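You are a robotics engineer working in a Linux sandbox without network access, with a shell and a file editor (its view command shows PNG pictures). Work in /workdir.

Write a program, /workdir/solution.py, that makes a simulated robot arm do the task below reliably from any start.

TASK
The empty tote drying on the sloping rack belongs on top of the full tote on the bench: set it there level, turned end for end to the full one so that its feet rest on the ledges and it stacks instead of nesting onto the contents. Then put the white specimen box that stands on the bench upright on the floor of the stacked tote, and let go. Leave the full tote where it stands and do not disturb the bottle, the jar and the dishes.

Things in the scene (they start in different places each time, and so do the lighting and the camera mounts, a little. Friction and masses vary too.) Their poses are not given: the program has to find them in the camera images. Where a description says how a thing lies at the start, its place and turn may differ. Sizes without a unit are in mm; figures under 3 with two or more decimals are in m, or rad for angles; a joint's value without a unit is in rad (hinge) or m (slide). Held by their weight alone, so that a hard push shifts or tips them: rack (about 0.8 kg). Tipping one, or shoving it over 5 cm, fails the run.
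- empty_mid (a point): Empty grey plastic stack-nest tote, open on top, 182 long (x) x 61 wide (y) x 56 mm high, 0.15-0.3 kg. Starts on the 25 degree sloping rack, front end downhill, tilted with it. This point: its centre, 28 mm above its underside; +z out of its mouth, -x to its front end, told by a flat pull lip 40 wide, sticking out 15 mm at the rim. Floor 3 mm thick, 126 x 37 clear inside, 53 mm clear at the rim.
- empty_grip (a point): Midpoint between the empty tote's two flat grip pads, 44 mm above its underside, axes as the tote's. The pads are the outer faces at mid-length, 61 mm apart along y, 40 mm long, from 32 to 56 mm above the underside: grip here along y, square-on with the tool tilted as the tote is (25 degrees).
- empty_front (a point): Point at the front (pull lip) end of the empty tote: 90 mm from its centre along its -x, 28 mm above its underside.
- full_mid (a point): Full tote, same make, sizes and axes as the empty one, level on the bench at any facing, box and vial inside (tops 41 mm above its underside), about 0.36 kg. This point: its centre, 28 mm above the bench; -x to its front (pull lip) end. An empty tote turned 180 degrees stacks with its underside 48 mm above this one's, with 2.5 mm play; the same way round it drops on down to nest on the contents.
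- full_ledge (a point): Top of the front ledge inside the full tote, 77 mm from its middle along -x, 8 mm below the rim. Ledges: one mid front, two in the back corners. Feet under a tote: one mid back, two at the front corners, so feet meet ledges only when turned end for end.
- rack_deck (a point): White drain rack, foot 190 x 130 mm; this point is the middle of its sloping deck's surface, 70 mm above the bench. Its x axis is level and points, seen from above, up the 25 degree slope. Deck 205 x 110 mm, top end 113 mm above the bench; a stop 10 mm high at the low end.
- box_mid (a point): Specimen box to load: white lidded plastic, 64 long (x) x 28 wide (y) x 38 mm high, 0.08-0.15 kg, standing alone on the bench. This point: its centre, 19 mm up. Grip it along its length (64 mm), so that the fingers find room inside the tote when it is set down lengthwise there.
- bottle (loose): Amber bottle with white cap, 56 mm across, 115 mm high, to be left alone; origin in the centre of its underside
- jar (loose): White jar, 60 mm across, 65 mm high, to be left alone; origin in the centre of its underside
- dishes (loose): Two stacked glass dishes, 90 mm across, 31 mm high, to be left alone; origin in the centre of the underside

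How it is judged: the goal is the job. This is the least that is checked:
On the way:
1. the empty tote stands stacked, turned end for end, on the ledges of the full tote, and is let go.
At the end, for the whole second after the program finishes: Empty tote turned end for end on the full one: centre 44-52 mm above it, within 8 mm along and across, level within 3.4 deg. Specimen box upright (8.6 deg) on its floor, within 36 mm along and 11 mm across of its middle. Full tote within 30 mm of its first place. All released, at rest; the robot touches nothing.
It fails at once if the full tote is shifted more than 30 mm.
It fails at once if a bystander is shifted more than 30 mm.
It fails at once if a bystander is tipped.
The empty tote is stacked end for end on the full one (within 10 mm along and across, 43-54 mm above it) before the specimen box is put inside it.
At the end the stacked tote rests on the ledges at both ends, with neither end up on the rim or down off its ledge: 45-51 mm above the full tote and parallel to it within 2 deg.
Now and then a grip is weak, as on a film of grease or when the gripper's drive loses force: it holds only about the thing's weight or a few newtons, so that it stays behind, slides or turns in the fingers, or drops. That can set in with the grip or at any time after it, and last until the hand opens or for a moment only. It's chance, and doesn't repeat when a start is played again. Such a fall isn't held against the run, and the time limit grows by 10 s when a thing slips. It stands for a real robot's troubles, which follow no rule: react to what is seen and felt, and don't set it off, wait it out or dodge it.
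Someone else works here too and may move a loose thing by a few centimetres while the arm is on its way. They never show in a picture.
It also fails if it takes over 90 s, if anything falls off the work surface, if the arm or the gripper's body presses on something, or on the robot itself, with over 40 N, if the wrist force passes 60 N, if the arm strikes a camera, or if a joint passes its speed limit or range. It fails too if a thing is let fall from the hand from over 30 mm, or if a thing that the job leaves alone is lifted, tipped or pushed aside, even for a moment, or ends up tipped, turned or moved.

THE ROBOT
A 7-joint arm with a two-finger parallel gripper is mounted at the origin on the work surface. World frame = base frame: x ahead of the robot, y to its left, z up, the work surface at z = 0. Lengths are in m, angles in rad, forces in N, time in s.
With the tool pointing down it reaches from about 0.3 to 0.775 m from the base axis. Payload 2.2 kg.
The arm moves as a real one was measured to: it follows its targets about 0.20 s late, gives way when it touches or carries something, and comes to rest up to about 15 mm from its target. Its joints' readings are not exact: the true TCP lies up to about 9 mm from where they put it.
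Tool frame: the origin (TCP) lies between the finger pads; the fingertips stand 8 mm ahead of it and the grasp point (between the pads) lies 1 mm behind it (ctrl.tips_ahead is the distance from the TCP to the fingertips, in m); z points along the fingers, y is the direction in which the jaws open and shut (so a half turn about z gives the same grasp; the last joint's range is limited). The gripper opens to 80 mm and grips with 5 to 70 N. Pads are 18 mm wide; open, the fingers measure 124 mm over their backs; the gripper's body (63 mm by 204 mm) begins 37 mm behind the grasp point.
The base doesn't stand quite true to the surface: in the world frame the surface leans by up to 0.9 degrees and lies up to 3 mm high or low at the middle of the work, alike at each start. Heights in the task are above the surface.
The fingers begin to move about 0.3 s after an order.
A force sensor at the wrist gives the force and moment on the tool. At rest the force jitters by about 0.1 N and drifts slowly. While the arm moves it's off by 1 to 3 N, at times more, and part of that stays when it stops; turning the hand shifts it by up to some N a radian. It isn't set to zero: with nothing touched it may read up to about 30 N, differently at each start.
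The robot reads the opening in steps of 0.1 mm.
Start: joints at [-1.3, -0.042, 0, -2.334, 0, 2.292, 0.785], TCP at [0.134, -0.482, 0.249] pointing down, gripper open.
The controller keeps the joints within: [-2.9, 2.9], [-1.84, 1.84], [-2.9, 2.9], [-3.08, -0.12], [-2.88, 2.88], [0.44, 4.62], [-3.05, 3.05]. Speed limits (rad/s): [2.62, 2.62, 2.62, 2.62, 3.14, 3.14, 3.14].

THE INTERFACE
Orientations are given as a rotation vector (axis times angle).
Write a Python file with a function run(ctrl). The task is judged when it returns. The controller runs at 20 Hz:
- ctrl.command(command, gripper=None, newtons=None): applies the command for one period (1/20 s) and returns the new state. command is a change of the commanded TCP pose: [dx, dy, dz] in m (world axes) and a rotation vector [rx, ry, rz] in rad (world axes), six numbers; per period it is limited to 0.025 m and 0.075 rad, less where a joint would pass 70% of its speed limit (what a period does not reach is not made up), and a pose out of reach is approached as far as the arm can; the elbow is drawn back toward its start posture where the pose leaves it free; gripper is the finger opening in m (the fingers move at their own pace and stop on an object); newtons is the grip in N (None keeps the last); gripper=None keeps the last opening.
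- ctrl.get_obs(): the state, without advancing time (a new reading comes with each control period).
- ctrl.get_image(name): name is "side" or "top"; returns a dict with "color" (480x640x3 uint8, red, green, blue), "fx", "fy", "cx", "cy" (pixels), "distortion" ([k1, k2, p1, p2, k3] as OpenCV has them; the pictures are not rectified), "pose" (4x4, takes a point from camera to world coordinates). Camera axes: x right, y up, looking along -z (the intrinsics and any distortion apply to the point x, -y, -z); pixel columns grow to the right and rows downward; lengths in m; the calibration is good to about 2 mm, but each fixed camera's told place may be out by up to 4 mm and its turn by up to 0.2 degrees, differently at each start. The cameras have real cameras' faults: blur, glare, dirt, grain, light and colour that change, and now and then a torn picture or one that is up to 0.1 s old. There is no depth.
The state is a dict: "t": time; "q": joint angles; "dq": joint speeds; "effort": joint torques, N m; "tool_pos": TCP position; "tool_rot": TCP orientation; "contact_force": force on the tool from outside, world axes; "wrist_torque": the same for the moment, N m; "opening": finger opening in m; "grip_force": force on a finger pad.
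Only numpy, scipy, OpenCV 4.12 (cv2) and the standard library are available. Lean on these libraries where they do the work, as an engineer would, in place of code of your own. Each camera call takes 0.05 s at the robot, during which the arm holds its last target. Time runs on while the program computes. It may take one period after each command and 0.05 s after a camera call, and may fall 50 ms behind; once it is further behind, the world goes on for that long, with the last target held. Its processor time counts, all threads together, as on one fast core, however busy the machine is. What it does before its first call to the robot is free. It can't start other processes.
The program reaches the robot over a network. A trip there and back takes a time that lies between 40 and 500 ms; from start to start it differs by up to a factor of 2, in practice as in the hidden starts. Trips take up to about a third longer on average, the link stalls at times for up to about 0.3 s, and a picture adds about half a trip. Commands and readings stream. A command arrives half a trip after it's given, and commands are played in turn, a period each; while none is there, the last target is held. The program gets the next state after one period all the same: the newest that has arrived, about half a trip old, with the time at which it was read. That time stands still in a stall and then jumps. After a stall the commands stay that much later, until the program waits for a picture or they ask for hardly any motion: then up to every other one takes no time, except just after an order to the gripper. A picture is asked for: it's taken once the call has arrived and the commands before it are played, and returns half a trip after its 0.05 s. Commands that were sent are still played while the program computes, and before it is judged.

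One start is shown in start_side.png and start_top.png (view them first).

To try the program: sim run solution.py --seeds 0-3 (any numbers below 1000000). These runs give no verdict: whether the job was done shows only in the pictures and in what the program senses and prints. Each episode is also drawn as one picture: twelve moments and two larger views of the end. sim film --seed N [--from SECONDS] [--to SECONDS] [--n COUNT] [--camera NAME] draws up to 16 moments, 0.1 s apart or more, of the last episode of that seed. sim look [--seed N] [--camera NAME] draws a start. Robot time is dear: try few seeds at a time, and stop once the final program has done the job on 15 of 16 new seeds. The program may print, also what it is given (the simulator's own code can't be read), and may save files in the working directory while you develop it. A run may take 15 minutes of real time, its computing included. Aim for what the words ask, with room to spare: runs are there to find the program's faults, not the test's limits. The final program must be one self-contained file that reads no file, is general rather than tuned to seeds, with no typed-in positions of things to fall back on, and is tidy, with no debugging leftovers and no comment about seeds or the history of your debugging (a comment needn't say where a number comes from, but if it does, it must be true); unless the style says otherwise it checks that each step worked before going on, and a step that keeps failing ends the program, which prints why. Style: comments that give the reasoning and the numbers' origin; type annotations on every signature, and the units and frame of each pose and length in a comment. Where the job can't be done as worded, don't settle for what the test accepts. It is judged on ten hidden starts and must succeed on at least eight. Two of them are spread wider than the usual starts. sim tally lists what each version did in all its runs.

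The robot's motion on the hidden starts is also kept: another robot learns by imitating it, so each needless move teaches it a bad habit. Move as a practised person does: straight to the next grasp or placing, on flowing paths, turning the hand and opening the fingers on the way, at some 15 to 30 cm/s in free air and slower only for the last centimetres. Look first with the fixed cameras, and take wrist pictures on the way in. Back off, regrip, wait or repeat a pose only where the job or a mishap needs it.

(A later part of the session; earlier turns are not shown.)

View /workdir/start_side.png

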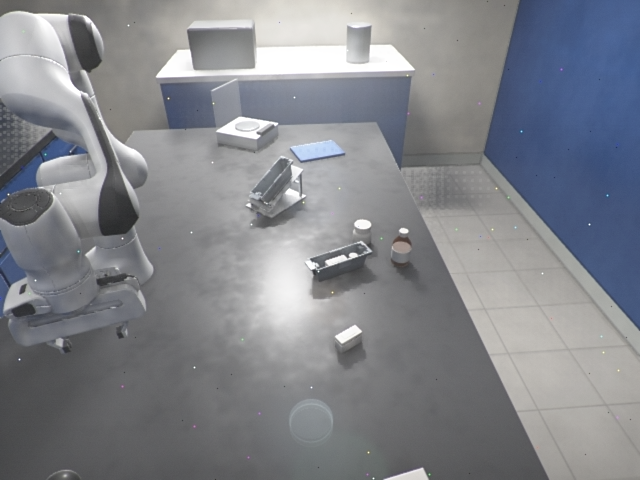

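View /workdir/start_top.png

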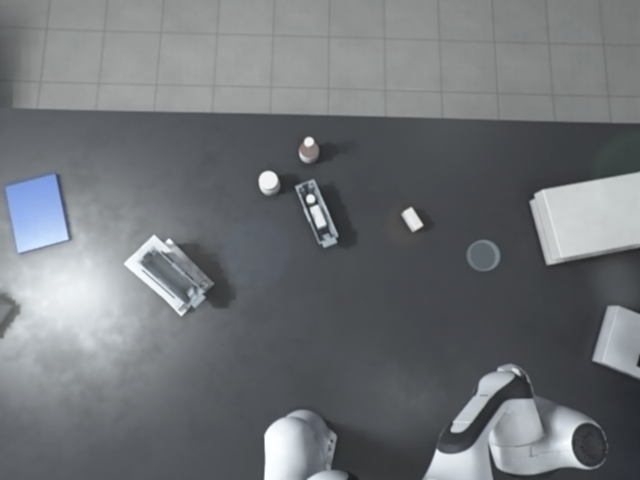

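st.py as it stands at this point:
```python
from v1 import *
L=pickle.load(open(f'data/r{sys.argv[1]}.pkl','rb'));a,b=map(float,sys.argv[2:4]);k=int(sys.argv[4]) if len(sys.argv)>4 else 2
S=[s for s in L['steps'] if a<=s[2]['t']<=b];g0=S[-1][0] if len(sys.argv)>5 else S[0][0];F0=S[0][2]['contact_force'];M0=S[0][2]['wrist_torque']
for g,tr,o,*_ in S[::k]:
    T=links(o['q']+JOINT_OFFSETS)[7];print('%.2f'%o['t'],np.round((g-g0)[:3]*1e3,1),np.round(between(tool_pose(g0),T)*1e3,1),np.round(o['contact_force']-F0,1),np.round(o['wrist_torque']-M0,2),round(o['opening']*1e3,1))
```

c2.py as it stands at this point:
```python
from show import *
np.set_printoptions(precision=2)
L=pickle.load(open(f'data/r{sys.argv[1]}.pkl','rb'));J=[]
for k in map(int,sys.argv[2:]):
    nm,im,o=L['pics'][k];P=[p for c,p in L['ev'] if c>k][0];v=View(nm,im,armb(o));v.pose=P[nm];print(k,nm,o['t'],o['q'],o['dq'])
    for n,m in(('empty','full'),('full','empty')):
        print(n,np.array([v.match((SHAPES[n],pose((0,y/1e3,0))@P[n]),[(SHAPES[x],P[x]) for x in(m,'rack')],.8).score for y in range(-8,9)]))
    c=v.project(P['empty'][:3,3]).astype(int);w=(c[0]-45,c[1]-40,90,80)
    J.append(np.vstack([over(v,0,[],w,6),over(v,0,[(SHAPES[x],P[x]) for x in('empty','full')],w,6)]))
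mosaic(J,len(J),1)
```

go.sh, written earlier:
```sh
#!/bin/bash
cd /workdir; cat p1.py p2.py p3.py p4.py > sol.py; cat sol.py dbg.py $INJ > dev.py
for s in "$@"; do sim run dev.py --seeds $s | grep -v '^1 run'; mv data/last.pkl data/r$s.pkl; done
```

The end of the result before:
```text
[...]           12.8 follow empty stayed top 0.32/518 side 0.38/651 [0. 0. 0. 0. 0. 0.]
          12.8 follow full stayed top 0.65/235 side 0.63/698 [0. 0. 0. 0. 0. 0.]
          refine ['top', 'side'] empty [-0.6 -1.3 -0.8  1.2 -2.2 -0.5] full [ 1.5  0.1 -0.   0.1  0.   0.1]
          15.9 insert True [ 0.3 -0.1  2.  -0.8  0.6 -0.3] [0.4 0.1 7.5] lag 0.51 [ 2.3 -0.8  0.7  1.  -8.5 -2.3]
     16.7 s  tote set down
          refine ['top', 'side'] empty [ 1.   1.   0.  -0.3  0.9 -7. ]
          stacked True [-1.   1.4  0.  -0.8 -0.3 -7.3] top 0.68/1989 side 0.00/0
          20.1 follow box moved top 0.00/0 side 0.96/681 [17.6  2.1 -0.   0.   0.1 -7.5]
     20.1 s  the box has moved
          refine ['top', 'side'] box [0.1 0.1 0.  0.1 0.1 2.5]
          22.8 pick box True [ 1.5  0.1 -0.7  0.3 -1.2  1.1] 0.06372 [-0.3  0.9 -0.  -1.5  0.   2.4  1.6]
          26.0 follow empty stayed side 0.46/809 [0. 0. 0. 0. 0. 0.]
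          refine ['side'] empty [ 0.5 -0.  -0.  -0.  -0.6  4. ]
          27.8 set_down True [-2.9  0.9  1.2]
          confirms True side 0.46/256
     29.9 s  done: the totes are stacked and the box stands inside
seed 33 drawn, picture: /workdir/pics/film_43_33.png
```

```bash
cd /workdir; export OPENBLAS_NUM_THREADS=1; python3 st.py 30 15.5 18.6 3 e; python3 c2.py 30 4 | head -3; python3 - <<'E'
import pickle,numpy as np
np.set_printoptions(precision=2,suppress=True,linewidth=200)
for s in pickle.load(open('data/r30.pkl','rb'))['steps'][::2]:
    o=s[2]
    if 8.6<o['t']<13.5:print(round(o['t'],2),o['opening'],round(o['grip_force'],1),o['contact_force'],o['wrist_torque'],o['tool_pos'])
print()
for s in pickle.load(open('data/r32.pkl','rb'))['steps'][::3]:
    o=s[2]
    if 4<o['t']<13.5:print(round(o['t'],2),o['q'],o['tool_pos']*1e3,s[0][:3]*1e3)
E
```

View /workdir/z.png

```text
15.50 [ -2.2  -0.1 -54.7] [ -5.3   1.9 -55.7  -2.4   7.8 -26.3] [0. 0. 0.] [0. 0. 0.] 60.8
15.68 [ -2.2  -0.1 -54.7] [ -4.3   1.7 -56.6  -1.6   7.6 -25.8] [ 0.6 -0.   1.1] [ 0.   -0.01 -0.01] 60.8
15.81 [ -2.2  -0.1 -54.7] [ -3.5   1.3 -56.5  -0.9   6.5 -25.8] [ 0.7 -0.1  0.9] [-0.   -0.02 -0.01] 60.8
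15.98 [ -2.2  -0.1 -54.7] [ -3.6   1.  -56.9  -0.3   7.  -26.1] [ 0.7 -0.2  0.5] [-0.02 -0.01 -0.02] 60.8
16.11 [ -2.2  -0.1 -54.7] [ -3.8   0.8 -57.4  -0.    7.9 -26.4] [ 0.6 -0.2  0.6] [-0.   -0.01 -0.02] 60.8
16.28 [ -2.2  -0.1 -54.7] [ -3.8   0.5 -57.5   0.6   7.6 -27.1] [ 0.6 -0.1  0.9] [-0.01 -0.01 -0.01] 60.8
16.43 [ -2.2  -0.1 -54.7] [ -3.7   0.2 -57.4   0.7   6.6 -27.6] [ 0.7 -0.1  0.9] [-0.01 -0.01 -0.  ] 60.8
16.58 [ -2.2  -0.1 -59.2] [ -3.6   0.1 -57.2   0.8   6.1 -27.9] [ 0.5 -0.1  0.7] [-0.01 -0.01 -0.01] 60.8
16.73 [ -2.2  -0.1 -63.7] [ -3.5   0.  -57.1   0.8   5.7 -28.1] [ 0.9 -0.4  0.6] [-0.01 -0.02 -0.01] 60.8
16.86 [ -2.2  -0.1 -67.7] [ -3.4   0.  -57.1   0.7   5.6 -28.3] [ 0.6 -0.1  0.9] [-0.01 -0.01 -0.01] 60.8
17.03 [ -2.2  -0.1 -70.5] [ -3.7   0.2 -59.5   0.7   6.7 -28.4] [ 0.8 -0.3  0.5] [-0.   -0.02 -0.  ] 60.8
17.16 [ -2.2  -0.1 -71.6] [ -3.9   0.2 -63.8   0.5   7.5 -28.5] [ 1.2 -0.4  0.6] [ 0.   -0.01 -0.01] 60.8
17.32 [ -2.2  -0.1 -71.7] [ -4.3   0.2 -69.5   0.1   8.5 -28.6] [0.8 0.2 0.6] [-0.01 -0.01 -0.01] 60.8
17.48 [ -2.2  -0.1 -71.7] [ -3.6  -0.  -70.5  -0.7   6.3 -28.8] [ 0.9 -0.2  1.6] [-0.04 -0.01 -0.01] 60.8
17.63 [ -2.2  -0.1 -71.7] [ -3.4  -0.1 -70.6  -0.8   5.3 -28.8] [ 0.6 -0.1  2.6] [-0.05  0.02 -0.01] 60.8
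17.76 [ -2.2  -0.1 -71.7] [ -3.4  -0.1 -70.7  -0.6   5.2 -28.8] [ 0.1 -0.1  4.7] [-0.04  0.1  -0.02] 60.8
17.93 [ -2.2  -0.1 -71.7] [ -3.3  -0.1 -70.8  -0.4   4.8 -28.7] [ 0.9 -0.2  3.1] [ 0.01  0.01 -0.01] 62.4
18.07 [ -2.1  -0.2 -70.5] [ -3.5  -0.  -71.4   0.4   5.3 -28.7] [ 1.  -0.3  2.8] [ 0.01  0.01 -0.01] 74.8
18.12 [ -1.6  -0.7 -57.4] [ -3.5  -0.  -71.4   0.5   5.3 -28.7] [ 0.9 -0.2  2.9] [ 0.01  0.01 -0.01] 77.9
18.38 [ -0.6  -1.9 -30.2] [ -3.3  -0.1 -71.3   0.5   4.6 -28.8] [ 0.8 -0.4  2.8] [ 0.01  0.02 -0.  ] 80.1
18.52 [ 0.1 -1.5 -5.1] [ -3.3  -0.  -71.4   0.7   4.6 -28.7] [ 0.8 -0.4  2.9] [ 0.01  0.01 -0.02] 80.1
4 side 13.4167 [-0.02  0.48 -0.21 -1.94  0.14  2.42  1.33] [ 0.   -0.02  0.01 -0.   -0.01 -0.    0.02]
empty [0.11 0.12 0.16 0.23 0.34 0.46 0.58 0.65 0.68 0.64 0.55 0.44 0.34 0.27 0.24 0.23 0.25]
full [0.18 0.24 0.33 0.42 0.52 0.62 0.7  0.74 0.72 0.69 0.63 0.55 0.47 0.37 0.3  0.23 0.18]
8.61 0.07992 0.0 [ 2.21 -8.9  11.23] [0.18 0.88 0.14] [0.38 0.4  0.11]
8.7 0.07384500000000001 0.0 [ 2.29 -9.17 11.22] [0.18 0.87 0.15] [0.38 0.4  0.11]
8.81 0.06345 0.3 [ 2.34 -8.72 10.93] [0.25 0.82 0.15] [0.38 0.4  0.11]
8.91 0.06075 40.0 [ 2.33 -8.91 10.81] [0.22 0.86 0.15] [0.38 0.4  0.12]
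9.54 0.06075 40.0 [ 2.31 -8.79 10.47] [0.27 0.85 0.18] [0.38 0.4  0.12]
9.64 0.06075 40.0 [ 2.4  -8.58 10.31] [0.29 0.86 0.19] [0.38 0.4  0.12]
9.74 0.06075 40.0 [ 2.33 -8.29 10.33] [0.28 0.85 0.19] [0.38 0.4  0.12]
9.86 0.06075 40.0 [ 2.12 -8.58  9.15] [0.16 0.95 0.17] [0.38 0.4  0.12]
9.93 0.06075 40.0 [ 2.22 -8.87  9.02] [0.13 1.03 0.17] [0.38 0.4  0.12]
10.04 0.06075 40.0 [ 1.73 -8.63  7.17] [0.07 1.03 0.14] [0.38 0.4  0.12]
10.15 0.06075 40.0 [ 2.36 -9.3   9.22] [0.07 1.04 0.15] [0.38 0.4  0.12]
10.26 0.06075 40.0 [ 2.19 -7.97  8.35] [0.07 1.02 0.13] [0.37 0.4  0.13]
10.35 0.06075 40.0 [ 1.84 -8.41  8.99] [0.15 1.04 0.18] [0.37 0.4  0.15]
10.44 0.06075 40.0 [ 0.93 -9.36 10.01] [0.2  1.06 0.2 ] [0.36 0.4  0.17]
10.55 0.06075 40.0 [ 1.95 -7.47 10.79] [0.27 1.07 0.23] [0.36 0.39 0.18]
10.65 0.06075 40.0 [-0.39 -9.37  9.36] [0.28 1.08 0.22] [0.37 0.38 0.19]
10.73 0.06075 40.0 [ 0.42 -8.32  8.51] [0.32 1.07 0.18] [0.37 0.36 0.19]
10.83 0.06075 40.0 [-0.51 -9.74 10.42] [0.33 1.01 0.13] [0.39 0.34 0.19]
10.93 0.06075 40.0 [ 2.75 -9.18  8.4 ] [0.36 0.9  0.09] [0.4  0.31 0.19]
11.05 0.06075 40.0 [ 0.85 -9.76 11.28] [0.43 0.75 0.03] [0.43 0.27 0.19]
11.14 0.06075 40.0 [  1.04 -10.19   8.79] [ 0.45  0.72 -0.01] [0.44 0.25 0.19]
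11.25 0.06075 40.0 [ 1.83 -9.1   9.24] [ 0.48  0.69 -0.02] [0.45 0.22 0.19]
11.34 0.06075 40.0 [ 2.9  -9.75  8.68] [ 0.54  0.62 -0.05] [0.46 0.19 0.19]
11.42 0.06075 40.0 [ 1.92 -8.15 11.39] [ 0.59  0.55 -0.06] [0.47 0.17 0.19]
11.56 0.06075 40.0 [ 1.51 -9.23  7.95] [ 0.59  0.49 -0.1 ] [0.49 0.14 0.2 ]
11.63 0.06075 40.0 [ 3.09 -7.8  11.25] [ 0.59  0.41 -0.12] [0.5  0.12 0.2 ]
11.75 0.06075 40.0 [ 3.57 -6.36  9.85] [ 0.65  0.27 -0.15] [0.52 0.09 0.2 ]
11.83 0.06075 40.0 [-1.17 -7.85  9.45] [ 0.66  0.18 -0.16] [0.53 0.07 0.2 ]
11.94 0.06075 40.0 [-1.07 -8.53  7.48] [ 0.65  0.11 -0.19] [0.54 0.04 0.19]
12.05 0.06075 40.0 [ 0.64 -8.28  9.76] [ 0.61  0.01 -0.21] [0.56 0.01 0.19]
12.14 0.06075 40.0 [ 1.74 -8.68  9.71] [ 0.58 -0.05 -0.23] [ 0.57 -0.02  0.19]
12.25 0.06075 40.0 [-0.3  -8.46 11.41] [ 0.54 -0.13 -0.26] [ 0.58 -0.05  0.19]
12.35 0.06075 40.0 [ 0.23 -8.76  8.76] [ 0.48 -0.21 -0.28] [ 0.58 -0.08  0.19]
12.46 0.06075 40.0 [ 0.55 -9.25 10.04] [ 0.37 -0.28 -0.3 ] [ 0.59 -0.1   0.19]
12.54 0.06075 40.0 [ 1.39 -8.76  9.59] [ 0.31 -0.32 -0.3 ] [ 0.6  -0.12  0.19]
12.65 0.06075 40.0 [  2.33 -10.13  11.61] [ 0.21 -0.47 -0.3 ] [ 0.6  -0.14  0.19]
12.75 0.06075 40.0 [  2.51 -10.1   10.15] [ 0.3  -0.37 -0.3 ] [ 0.61 -0.14  0.18]
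12.85 0.06075 40.0 [ 2.3  -7.91 10.97] [ 0.38 -0.33 -0.31] [ 0.61 -0.14  0.17]
12.96 0.06075 40.0 [ 1.37 -7.78  8.75] [ 0.42 -0.32 -0.3 ] [ 0.61 -0.14  0.15]

4.15 [-0.67 -0.03  0.36 -2.5   0.02  2.73  0.7 ] [ 492.   -162.54  222.63] [496.11 -53.43 207.55]
4.3 [-0.61 -0.03  0.37 -2.52  0.03  2.78  0.67] [ 500.1  -123.98  217.71] [491.42 -10.29 204.9 ]
4.45 [-0.55 -0.04  0.39 -2.55  0.06  2.82  0.64] [503.89 -83.28 213.34] [482.84  34.63 202.26]
4.6 [-0.47 -0.05  0.4  -2.59  0.09  2.87  0.61] [502.92 -40.45 210.26] [470.36  81.32 199.62]
4.73 [-0.4  -0.06  0.42 -2.62  0.12  2.91  0.58] [498.18  -0.7  208.07] [454.   129.78 196.97]
4.9 [-0.3  -0.08  0.43 -2.66  0.17  2.96  0.55] [487.29  50.83 205.46] [435.2  176.63 194.51]
5.05 [-0.2  -0.09  0.44 -2.69  0.21  3.    0.53] [472.93  98.75 203.14] [419.97 210.46 192.77]
5.19 [-0.09 -0.09  0.45 -2.72  0.26  3.04  0.51] [455.57 144.96 201.07] [413.24 226.48 190.17]
5.34 [ 0.02 -0.1   0.45 -2.74  0.3   3.08  0.5 ] [435.1  189.68 199.33] [417.16 232.02 177.15]
5.49 [ 0.11 -0.1   0.45 -2.75  0.33  3.11  0.49] [418.27 219.93 198.51] [421.66 234.86 165.69]
6.08 [ 0.19  0.04  0.33 -2.72  0.11  3.21  0.64] [425.86 231.69 167.45] [422.15 235.16 164.45]
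6.2 [ 0.19  0.05  0.32 -2.72  0.11  3.21  0.64] [425.9  233.27 166.22] [425.55 237.33 155.73]
6.38 [ 0.18  0.05  0.34 -2.72  0.11  3.21  0.64] [425.81 235.35 167.03] [431.77 241.28 139.77]
6.48 [ 0.17  0.05  0.36 -2.72  0.11  3.22  0.64] [425.89 236.16 167.27] [434.52 243.02 132.74]
6.67 [ 0.24  0.07  0.28 -2.71  0.11  3.24  0.64] [429.12 237.14 161.8 ] [436.99 244.57 126.46]
6.72 [ 0.27  0.09  0.25 -2.7   0.11  3.25  0.64] [430.09 238.52 158.23] [440.12 246.54 118.5 ]
6.97 [ 0.33  0.17  0.2  -2.67  0.11  3.29  0.64] [434.85 244.81 139.36] [442.44 248.   112.58]
7.13 [ 0.33  0.19  0.19 -2.66  0.11  3.3   0.64] [437.77 245.93 133.57] [443.33 248.55 110.33]
7.26 [ 0.34  0.2   0.19 -2.65  0.11  3.3   0.64] [439.47 246.52 131.71] [443.38 248.59 110.2 ]
7.42 [ 0.35  0.22  0.17 -2.64  0.1   3.31  0.64] [441.58 248.51 126.42] [443.38 248.59 110.2 ]
7.58 [ 0.36  0.25  0.16 -2.63  0.1   3.33  0.65] [443.65 250.49 119.92] [443.38 248.59 110.2 ]
7.72 [ 0.37  0.26  0.16 -2.62  0.09  3.33  0.65] [445.3  251.44 116.1 ] [443.38 248.59 110.2 ]
7.88 [ 0.37  0.27  0.15 -2.62  0.09  3.34  0.65] [446.02 251.57 115.05] [443.38 248.59 110.2 ]
8.03 [ 0.37  0.27  0.15 -2.62  0.08  3.34  0.66] [446.24 251.79 115.35] [443.38 248.59 110.2 ]
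8.13 [ 0.38  0.27  0.15 -2.62  0.08  3.34  0.66] [446.65 251.49 115.56] [443.38 248.59 110.2 ]
8.31 [ 0.38  0.27  0.14 -2.62  0.07  3.34  0.67] [446.82 251.28 115.58] [443.38 248.59 110.2 ]
9.17 [ 0.38  0.27  0.14 -2.62  0.06  3.34  0.68] [446.65 251.38 115.6 ] [442.34 247.94 112.83]
9.33 [ 0.38  0.27  0.14 -2.62  0.05  3.34  0.68] [446.65 251.4  115.63] [438.37 245.44 122.95]
9.48 [ 0.38  0.26  0.14 -2.62  0.04  3.34  0.69] [445.59 252.44 116.52] [432.47 241.73 137.96]
9.63 [ 0.35  0.25  0.16 -2.62  0.03  3.32  0.71] [443.65 253.6  121.04] [426.26 237.79 153.8 ]
9.74 [ 0.31  0.22  0.2  -2.63  0.01  3.3   0.72] [441.69 253.35 128.14] [421.75 233.41 166.95]
9.91 [ 0.15  0.16  0.36 -2.66  0.01  3.26  0.72] [436.25 253.26 145.12] [419.92 227.38 176.84]
10.07 [-0.11  0.11  0.63 -2.68  0.08  3.23  0.67] [431.73 250.1  162.54] [422.04 217.71 182.91]
10.1 [-0.14  0.1   0.67 -2.68  0.12  3.22  0.65] [431.37 249.   164.66] [429.02 202.06 184.91]
10.38 [-0.28  0.02  0.85 -2.7   0.42  3.16  0.42] [427.55 234.4  178.37] [440.03 177.39 185.  ]
10.51 [-0.28 -0.01  0.85 -2.7   0.43  3.14  0.41] [426.21 230.23 181.68] [452.94 140.32 185.  ]
10.65 [-0.28 -0.02  0.84 -2.71  0.42  3.12  0.43] [426.91 224.85 182.98] [462.59  97.98 185.  ]
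10.83 [-0.28 -0.03  0.79 -2.7   0.34  3.08  0.51] [433.43 208.56 182.92] [467.03  54.94 185.  ]
10.98 [-0.3  -0.04  0.74 -2.7   0.26  3.04  0.6 ] [439.86 185.23 181.2 ] [466.27  11.2  185.  ]
11.13 [-0.33 -0.05  0.68 -2.69  0.21  2.97  0.67] [448.92 145.46 179.36] [460.32 -33.2  185.  ]
11.26 [-0.36 -0.06  0.62 -2.68  0.18  2.91  0.71] [456.31 108.3  179.42] [450.4  -74.23 185.  ]
11.41 [-0.39 -0.07  0.54 -2.66  0.15  2.83  0.76] [461.07  64.54 179.74] [ 441.28 -102.25  184.28]
11.58 [-0.42 -0.07  0.46 -2.64  0.12  2.74  0.82] [459.66  14.2  179.84] [ 436.81 -114.12  174.66]
11.72 [-0.45 -0.07  0.4  -2.62  0.11  2.67  0.86] [453.41 -26.86 180.02] [ 436.19 -115.47  154.12]
11.88 [-0.48 -0.07  0.34 -2.61  0.09  2.61  0.9 ] [443.78 -66.37 180.39] [ 436.17 -115.33  136.66]
12.02 [-0.5  -0.07  0.29 -2.6   0.08  2.58  0.92] [435.85 -91.79 179.96] [ 436.16 -115.28  131.52]
12.18 [-0.5  -0.05  0.27 -2.6   0.05  2.59  0.97] [ 432.95 -102.1   172.25] [ 436.16 -115.28  131.44]
12.87 [-0.46  0.08  0.22 -2.61 -0.05  2.71  1.05] [ 431.03 -102.56  123.  ] [ 436.16 -115.28  131.44]
13.02 [-0.46  0.08  0.22 -2.61 -0.05  2.71  1.05] [ 431.16 -102.29  123.02] [ 436.16 -115.28  131.44]
13.16 [-0.46  0.08  0.22 -2.61 -0.05  2.71  1.05] [ 431.28 -102.38  123.08] [ 436.16 -115.28  131.44]
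13.32 [-0.46  0.08  0.21 -2.61 -0.04  2.71  1.04] [ 431.5  -102.53  123.18] [ 436.16 -115.28  131.44]
```

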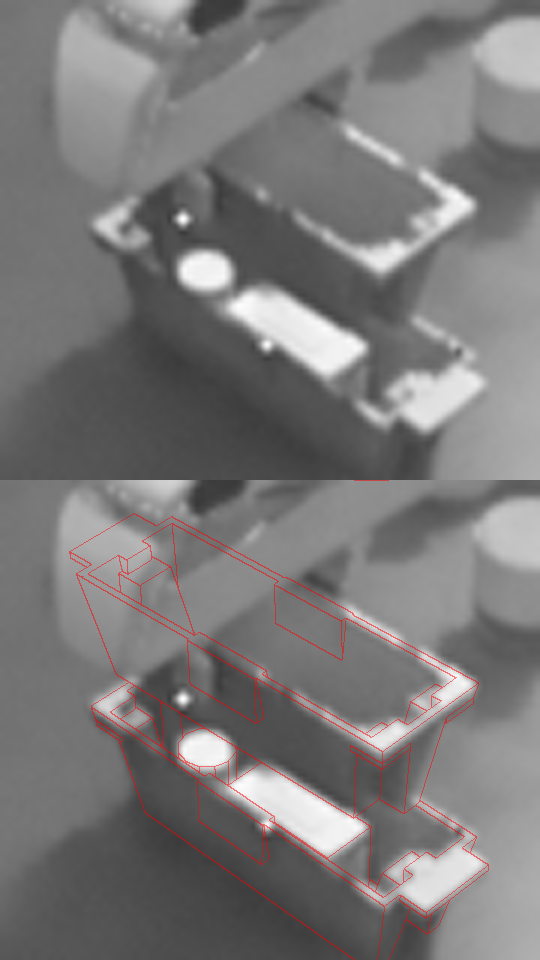

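```bash
cd /workdir; export OPENBLAS_NUM_THREADS=1; cat > inj.py <<'E'

_oi=Arm.__init__
def _init(self,ctrl):
    st=dict(n=0,left=0,done=set())
    class W:
        get_obs=staticmethod(ctrl.get_obs);get_image=staticmethod(ctrl.get_image)
        def command(s,c,g,f):
            j=_J[0];h=j.held;st['n']=st['n']+1 if h else 0
            if h in _DROP and h not in st['done'] and st['n']==_DROP[h]:st['done'].add(h);st['left']=5;print('INJECT',h)
            if st['left']:st['left']-=1;g=self.width+.003
            return ctrl.command(c,g,f)
    _oi(self,W())
Arm.__init__=_init
_wrap(Scene,'recover',lambda s,a,r,p:print('      recover',a[2],r,s.poses[a[2]][:3,3]*1e3,s.poses[a[2]][2,:3]*10,_sc(s,a[:2],a[2])))
E
(cat inj.py; echo '_DROP=dict(empty=3,box=3)') > i1.py; (cat inj.py; echo '_DROP=dict(empty=36,box=22)') > i2.py; INJ=i1.py ./go.sh 34; INJ=i2.py ./go.sh 35 36
```

```text
seed 34: ran (37.34 s, 4.52 s of it while the program computed)
  peaks (forces smoothed over 0.04 s; joint_speed as a share of its limit): {'wrist_N': 7.94, 'joint_speed': 0.66}
  printed:
      0.7 s  no room for the hand at the box: shifting it
          5.7 follow box stayed top 0.00/0 side 0.84/399 [0. 0. 0. 0. 0. 0.]
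          refine ['top', 'side'] box [-0.1 -0.2  0.   0.   0.  -1.1]
          8.1 pick box True [ 0.4  1.1  0.3  6.2 -1.9 -0.5] 0.06372 [-0.4  0.4  0.1 -2.6 -0.2  2.9  0.4]
    INJECT box
      9.4 s  looking for the box again
          refine ['top', 'side'] box [-0.1 -0.   0.1  0.3  2.5 -0.9]
          recover box True [424.6 -89.3   0.6] [ 0.5  0.2 10. ] top 0.94/408 side 0.91/429
     12.6 s  no room for the hand at the box: shifting it
          16.0 follow box stayed top 0.00/0 side 0.88/368 [0. 0. 0. 0. 0. 0.]
          refine ['top', 'side'] box [ 0.1  0.2  0.2  6.8 -3.3  1.5]
          18.6 pick box True [ 3.  -0.9  1.7  1.8  5.1 -1.6] 0.063855 [-0.2  0.4 -0.  -2.5  0.2  2.9  0.2]
          21.1 set_down True [-0.3 -0.5  0.2]
          25.4 follow empty stayed side 0.62/1395 [0. 0. 0. 0. 0. 0.]
          refine ['side'] empty [ 0.   0.  -0.1 -2.1  1.1  0.7]
          28.9 pick empty True [-1.4 -0.8  1.8  4.6 -0.7 -5.5] 0.06075 [ 0.7  0.2 -0.2 -2.6 -0.4  3.4  1.1]
          refine ['top'] empty [-0.5 -0.4 -0.1  2.1 -2.3 -0.6]
    INJECT empty
     30.8 s  the tote slipped from the fingers
     30.8 s  looking for the empty again
          refine ['top', 'side'] empty [-0.2  0.1  0.3 -2.   4.3 -0.5]
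          recover empty True [ 507.7 -136.7   -1.3] [ 0.  -0.1 10. ] top 0.80/1485 side 0.68/1737
          33.5 follow full stayed top 0.80/1420 side 0.79/576 [0. 0. 0. 0. 0. 0.]
          refine ['top', 'side'] full [ 0.1 -0.   0.   0.   0.   1.4]
    Giving up the empty tote lies too close to other things for the hand to take it
seed 34 drawn, picture: /workdir/pics/film_44_34.png
seed 35: ran (70.72 s, 9.41 s of it while the program computed)
  peaks (forces smoothed over 0.04 s; joint_speed as a share of its limit): {'wrist_N': 6.23, 'joint_speed': 0.57}; upsets: ['box was moved 22 mm at 4.4 s']
  printed:
          7.2 follow empty stayed side 0.64/1472 [0. 0. 0. 0. 0. 0.]
          refine ['side'] empty [-0.2  0.  -0.1 -1.3  2.2 -2. ]
          9.3 pick empty True [ 0.6 -0.4  0.3 15.4  2.9 -5.2] 0.060885 [-0.1  0.3  0.3 -2.4 -1.6  3.1  2.4]
          refine ['top'] empty [0. 0. 0. 0. 0. 0.]
    INJECT empty
     12.6 s  the tote slipped from the fingers
     12.6 s  looking for the empty again
          refine ['top', 'side'] empty [ 0.   0.2  0.1  4.6 -0.8  0.4]
          recover empty True [518.3 -97.5  -1.8] [-0.2  0.1 10. ] top 0.90/1968 side 0.89/1939
          15.3 follow full stayed top 0.88/2013 side 0.87/2375 [0. 0. 0. 0. 0. 0.]
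          refine ['top', 'side'] full [ 0.1 -0.2 -0.  -0.   0.1 -0.8]
          20.0 follow empty stayed side 0.77/1431 [0. 0. 0. 0. 0. 0.]
          refine ['side'] empty [-0.2 -0.2  0.2 -3.6  0.9 -1.4]
          22.1 pick empty True [-0.3  1.4 -3.5 -0.5  7.9 -0.1] 0.06075 [-0.2  0.5 -0.  -2.3  0.   2.7  1.4]
          refine ['top'] empty [0. 0. 0. 0. 0. 0.]
     23.6 s  the tote slipped from the fingers
     23.6 s  looking for the empty again
          refine ['top', 'side'] empty [ 0.   0.2  0.1  4.4 -0.5  0.5]
          recover empty True [524.1 -99.3  -1.6] [-0.2  0.1 10. ] top 0.89/1958 side 0.87/1959
          26.1 follow full stayed top 0.89/2013 side 0.88/2373 [0. 0. 0. 0. 0. 0.]
          refine ['top', 'side'] full [ 0.1 -0.1 -0.  -0.   0.1  0. ]
          31.0 follow empty stayed side 0.77/1429 [0. 0. 0. 0. 0. 0.]
          refine ['side'] empty [-0.2 -0.4  0.  -5.9  0.6 -2.4]
          33.1 pick empty True [ 0.4  1.6 -4.1  3.1  4.6 -1.3] 0.06075 [-0.1  0.5 -0.  -2.2  0.1  2.7  1.3]
          refine ['top'] empty [0. 0. 0. 0. 0. 0.]
          36.8 follow empty stayed side 0.33/1273 [0. 0. 0. 0. 0. 0.]
          36.8 follow full stayed side 0.61/1498 [0. 0. 0. 0. 0. 0.]
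          refine ['side'] empty [-1.  -1.2  0.2  5.2 -5.1 -0.6] full [ 1.6 -0.4  0.   0.   0.  -0.2]
          39.2 insert True [ 1.2 -0.7  1.1  0.5 -2.7 -0.4] [-6.7 -0.3 -0.5] lag 0.47 [ 0.4 -3.  -1.4 -2.5 -5.2 -3.4]
     39.7 s  tote set down
          refine ['top', 'side'] empty [ 0.6 -0.2  0.1  0.4  0.7  0.8]
          stacked True [-0.2  2.2  0.1 -0.8  0.1  0.4] top 0.74/2150 side 0.66/2423
          42.8 follow box  top 0.00/0 side 0.00/508 [0. 0. 0. 0. 0. 0.]
          43.4 follow box  side 0.00/508 [0. 0. 0. 0. 0. 0.]
     43.4 s  looking for the box again
          refine ['top', 'side'] box [-0.   0.1  0.1  4.1  0.3  0.1]
          recover box True [567.7  15.3   1.1] [-0.2 -0.3 10. ] top 0.88/421 side 0.92/515
          46.2 pick box False [  0.1  -2.5  -1.7  -9.7 -16.  -10.1] 0.080055 [ 0.3 -0.2  0.3 -2.5  0.   2.3  2. ]
          refine ['top', 'side'] empty [-0.  -0.   0.   0.4  0.4  0.3]
          stacked True [-0.2  2.2  0.1 -1.3  0.2  0.8] top 0.74/2153 side 0.64/2423
          49.4 follow box stayed top 0.00/0 side 0.90/516 [0. 0. 0. 0. 0. 0.]
          refine ['top', 'side'] box [  0.4  -0.5  -0.  -13.5  -7.4  -1.7]
          51.9 pick box True [ 0.5 -1.3 -2.8 -1.8  6.8 -3.4] 0.063855 [ 0.1  0.6 -0.1 -2.1 -0.1  2.7  2.1]
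    INJECT box
     54.1 s  the box slipped from the fingers
     54.1 s  looking for the box again
          refine ['top', 'side'] box [ 0.   0.1  0.   4.2  1.1 -0.4]
          recover box True [406.5 -51.   -0.2] [ 0.2 -1.   9.9] top 0.97/277 side 0.96/549
          refine ['top', 'side'] empty [-0.   0.1 -0.  -0.1  0.5 -1.2]
          stacked True [-0.2  2.1  0.1 -1.7 -0.2 -0.4] top 0.82/2151 side 0.82/2427
          59.9 follow box stayed top 0.00/0 side 0.96/549 [0. 0. 0. 0. 0. 0.]
          refine ['top', 'side'] box [-0.1 -0.2  0.  -6.2  3.7  1.2]
          62.5 pick box True [ 1.5  0.7  0.1 -2.8 -1.9  2.3] 0.06372 [-0.1  0.3  0.  -2.6  0.4  3.  -1. ]
          65.5 follow empty stayed side 0.61/2031 [0. 0. 0. 0. 0. 0.]
          refine ['side'] empty [ 0.   0.   0.  -0.2 -0.1 -0. ]
          67.3 set_down True [-3.3 -0.4  1.5]
          confirms True side 0.33/507
     69.2 s  done: the totes are stacked and the box stands inside
seed 35 drawn, picture: /workdir/pics/film_45_35.png
seed 36: ran (18.64 s, 4.36 s of it while the program computed)
  peaks (forces smoothed over 0.04 s; joint_speed as a share of its limit): {'wrist_N': 3.54, 'joint_speed': 0.48}
  printed:
          6.2 follow empty stayed side 0.58/1397 [0. 0. 0. 0. 0. 0.]
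          refine ['side'] empty [-0.1  0.  -0.1 -2.1  1.6 -1.3]
          8.3 pick empty True [-0.2  1.   0.9  4.4 -0.4  3.2] 0.06075 [ 0.4  0.4 -0.1 -2.2 -0.6  3.1  1.5]
          refine ['top'] empty [ 0.3  0.1  0.  -1.1  3.   0.3]
    INJECT empty
     11.7 s  the tote slipped from the fingers
     11.7 s  looking for the empty again
          refine ['top', 'side'] empty [-0.  -0.1 -0.3 -5.6 -0.5 -0.9]
          recover empty True [509.6 165.   22.2] [ 0.2 -9.7  2.2] top 0.79/1779 side 0.62/862
          14.3 follow full moved top 0.94/1974 side 0.86/1709 [ -8.9 -15.8  -0.1   0.4  -1.3 353.8]
     14.3 s  the full has moved
          refine ['top', 'side'] full [-0.1 -0.  -0.   0.1 -0.3  0.4]
    Giving up the empty tote has fallen over, so its grip pads can't be reached
seed 36 drawn, picture: /workdir/pics/film_46_36.png
```

View /workdir/pics/film_44_34.png

View /workdir/pics/film_45_35.png

View /workdir/pics/film_46_36.png

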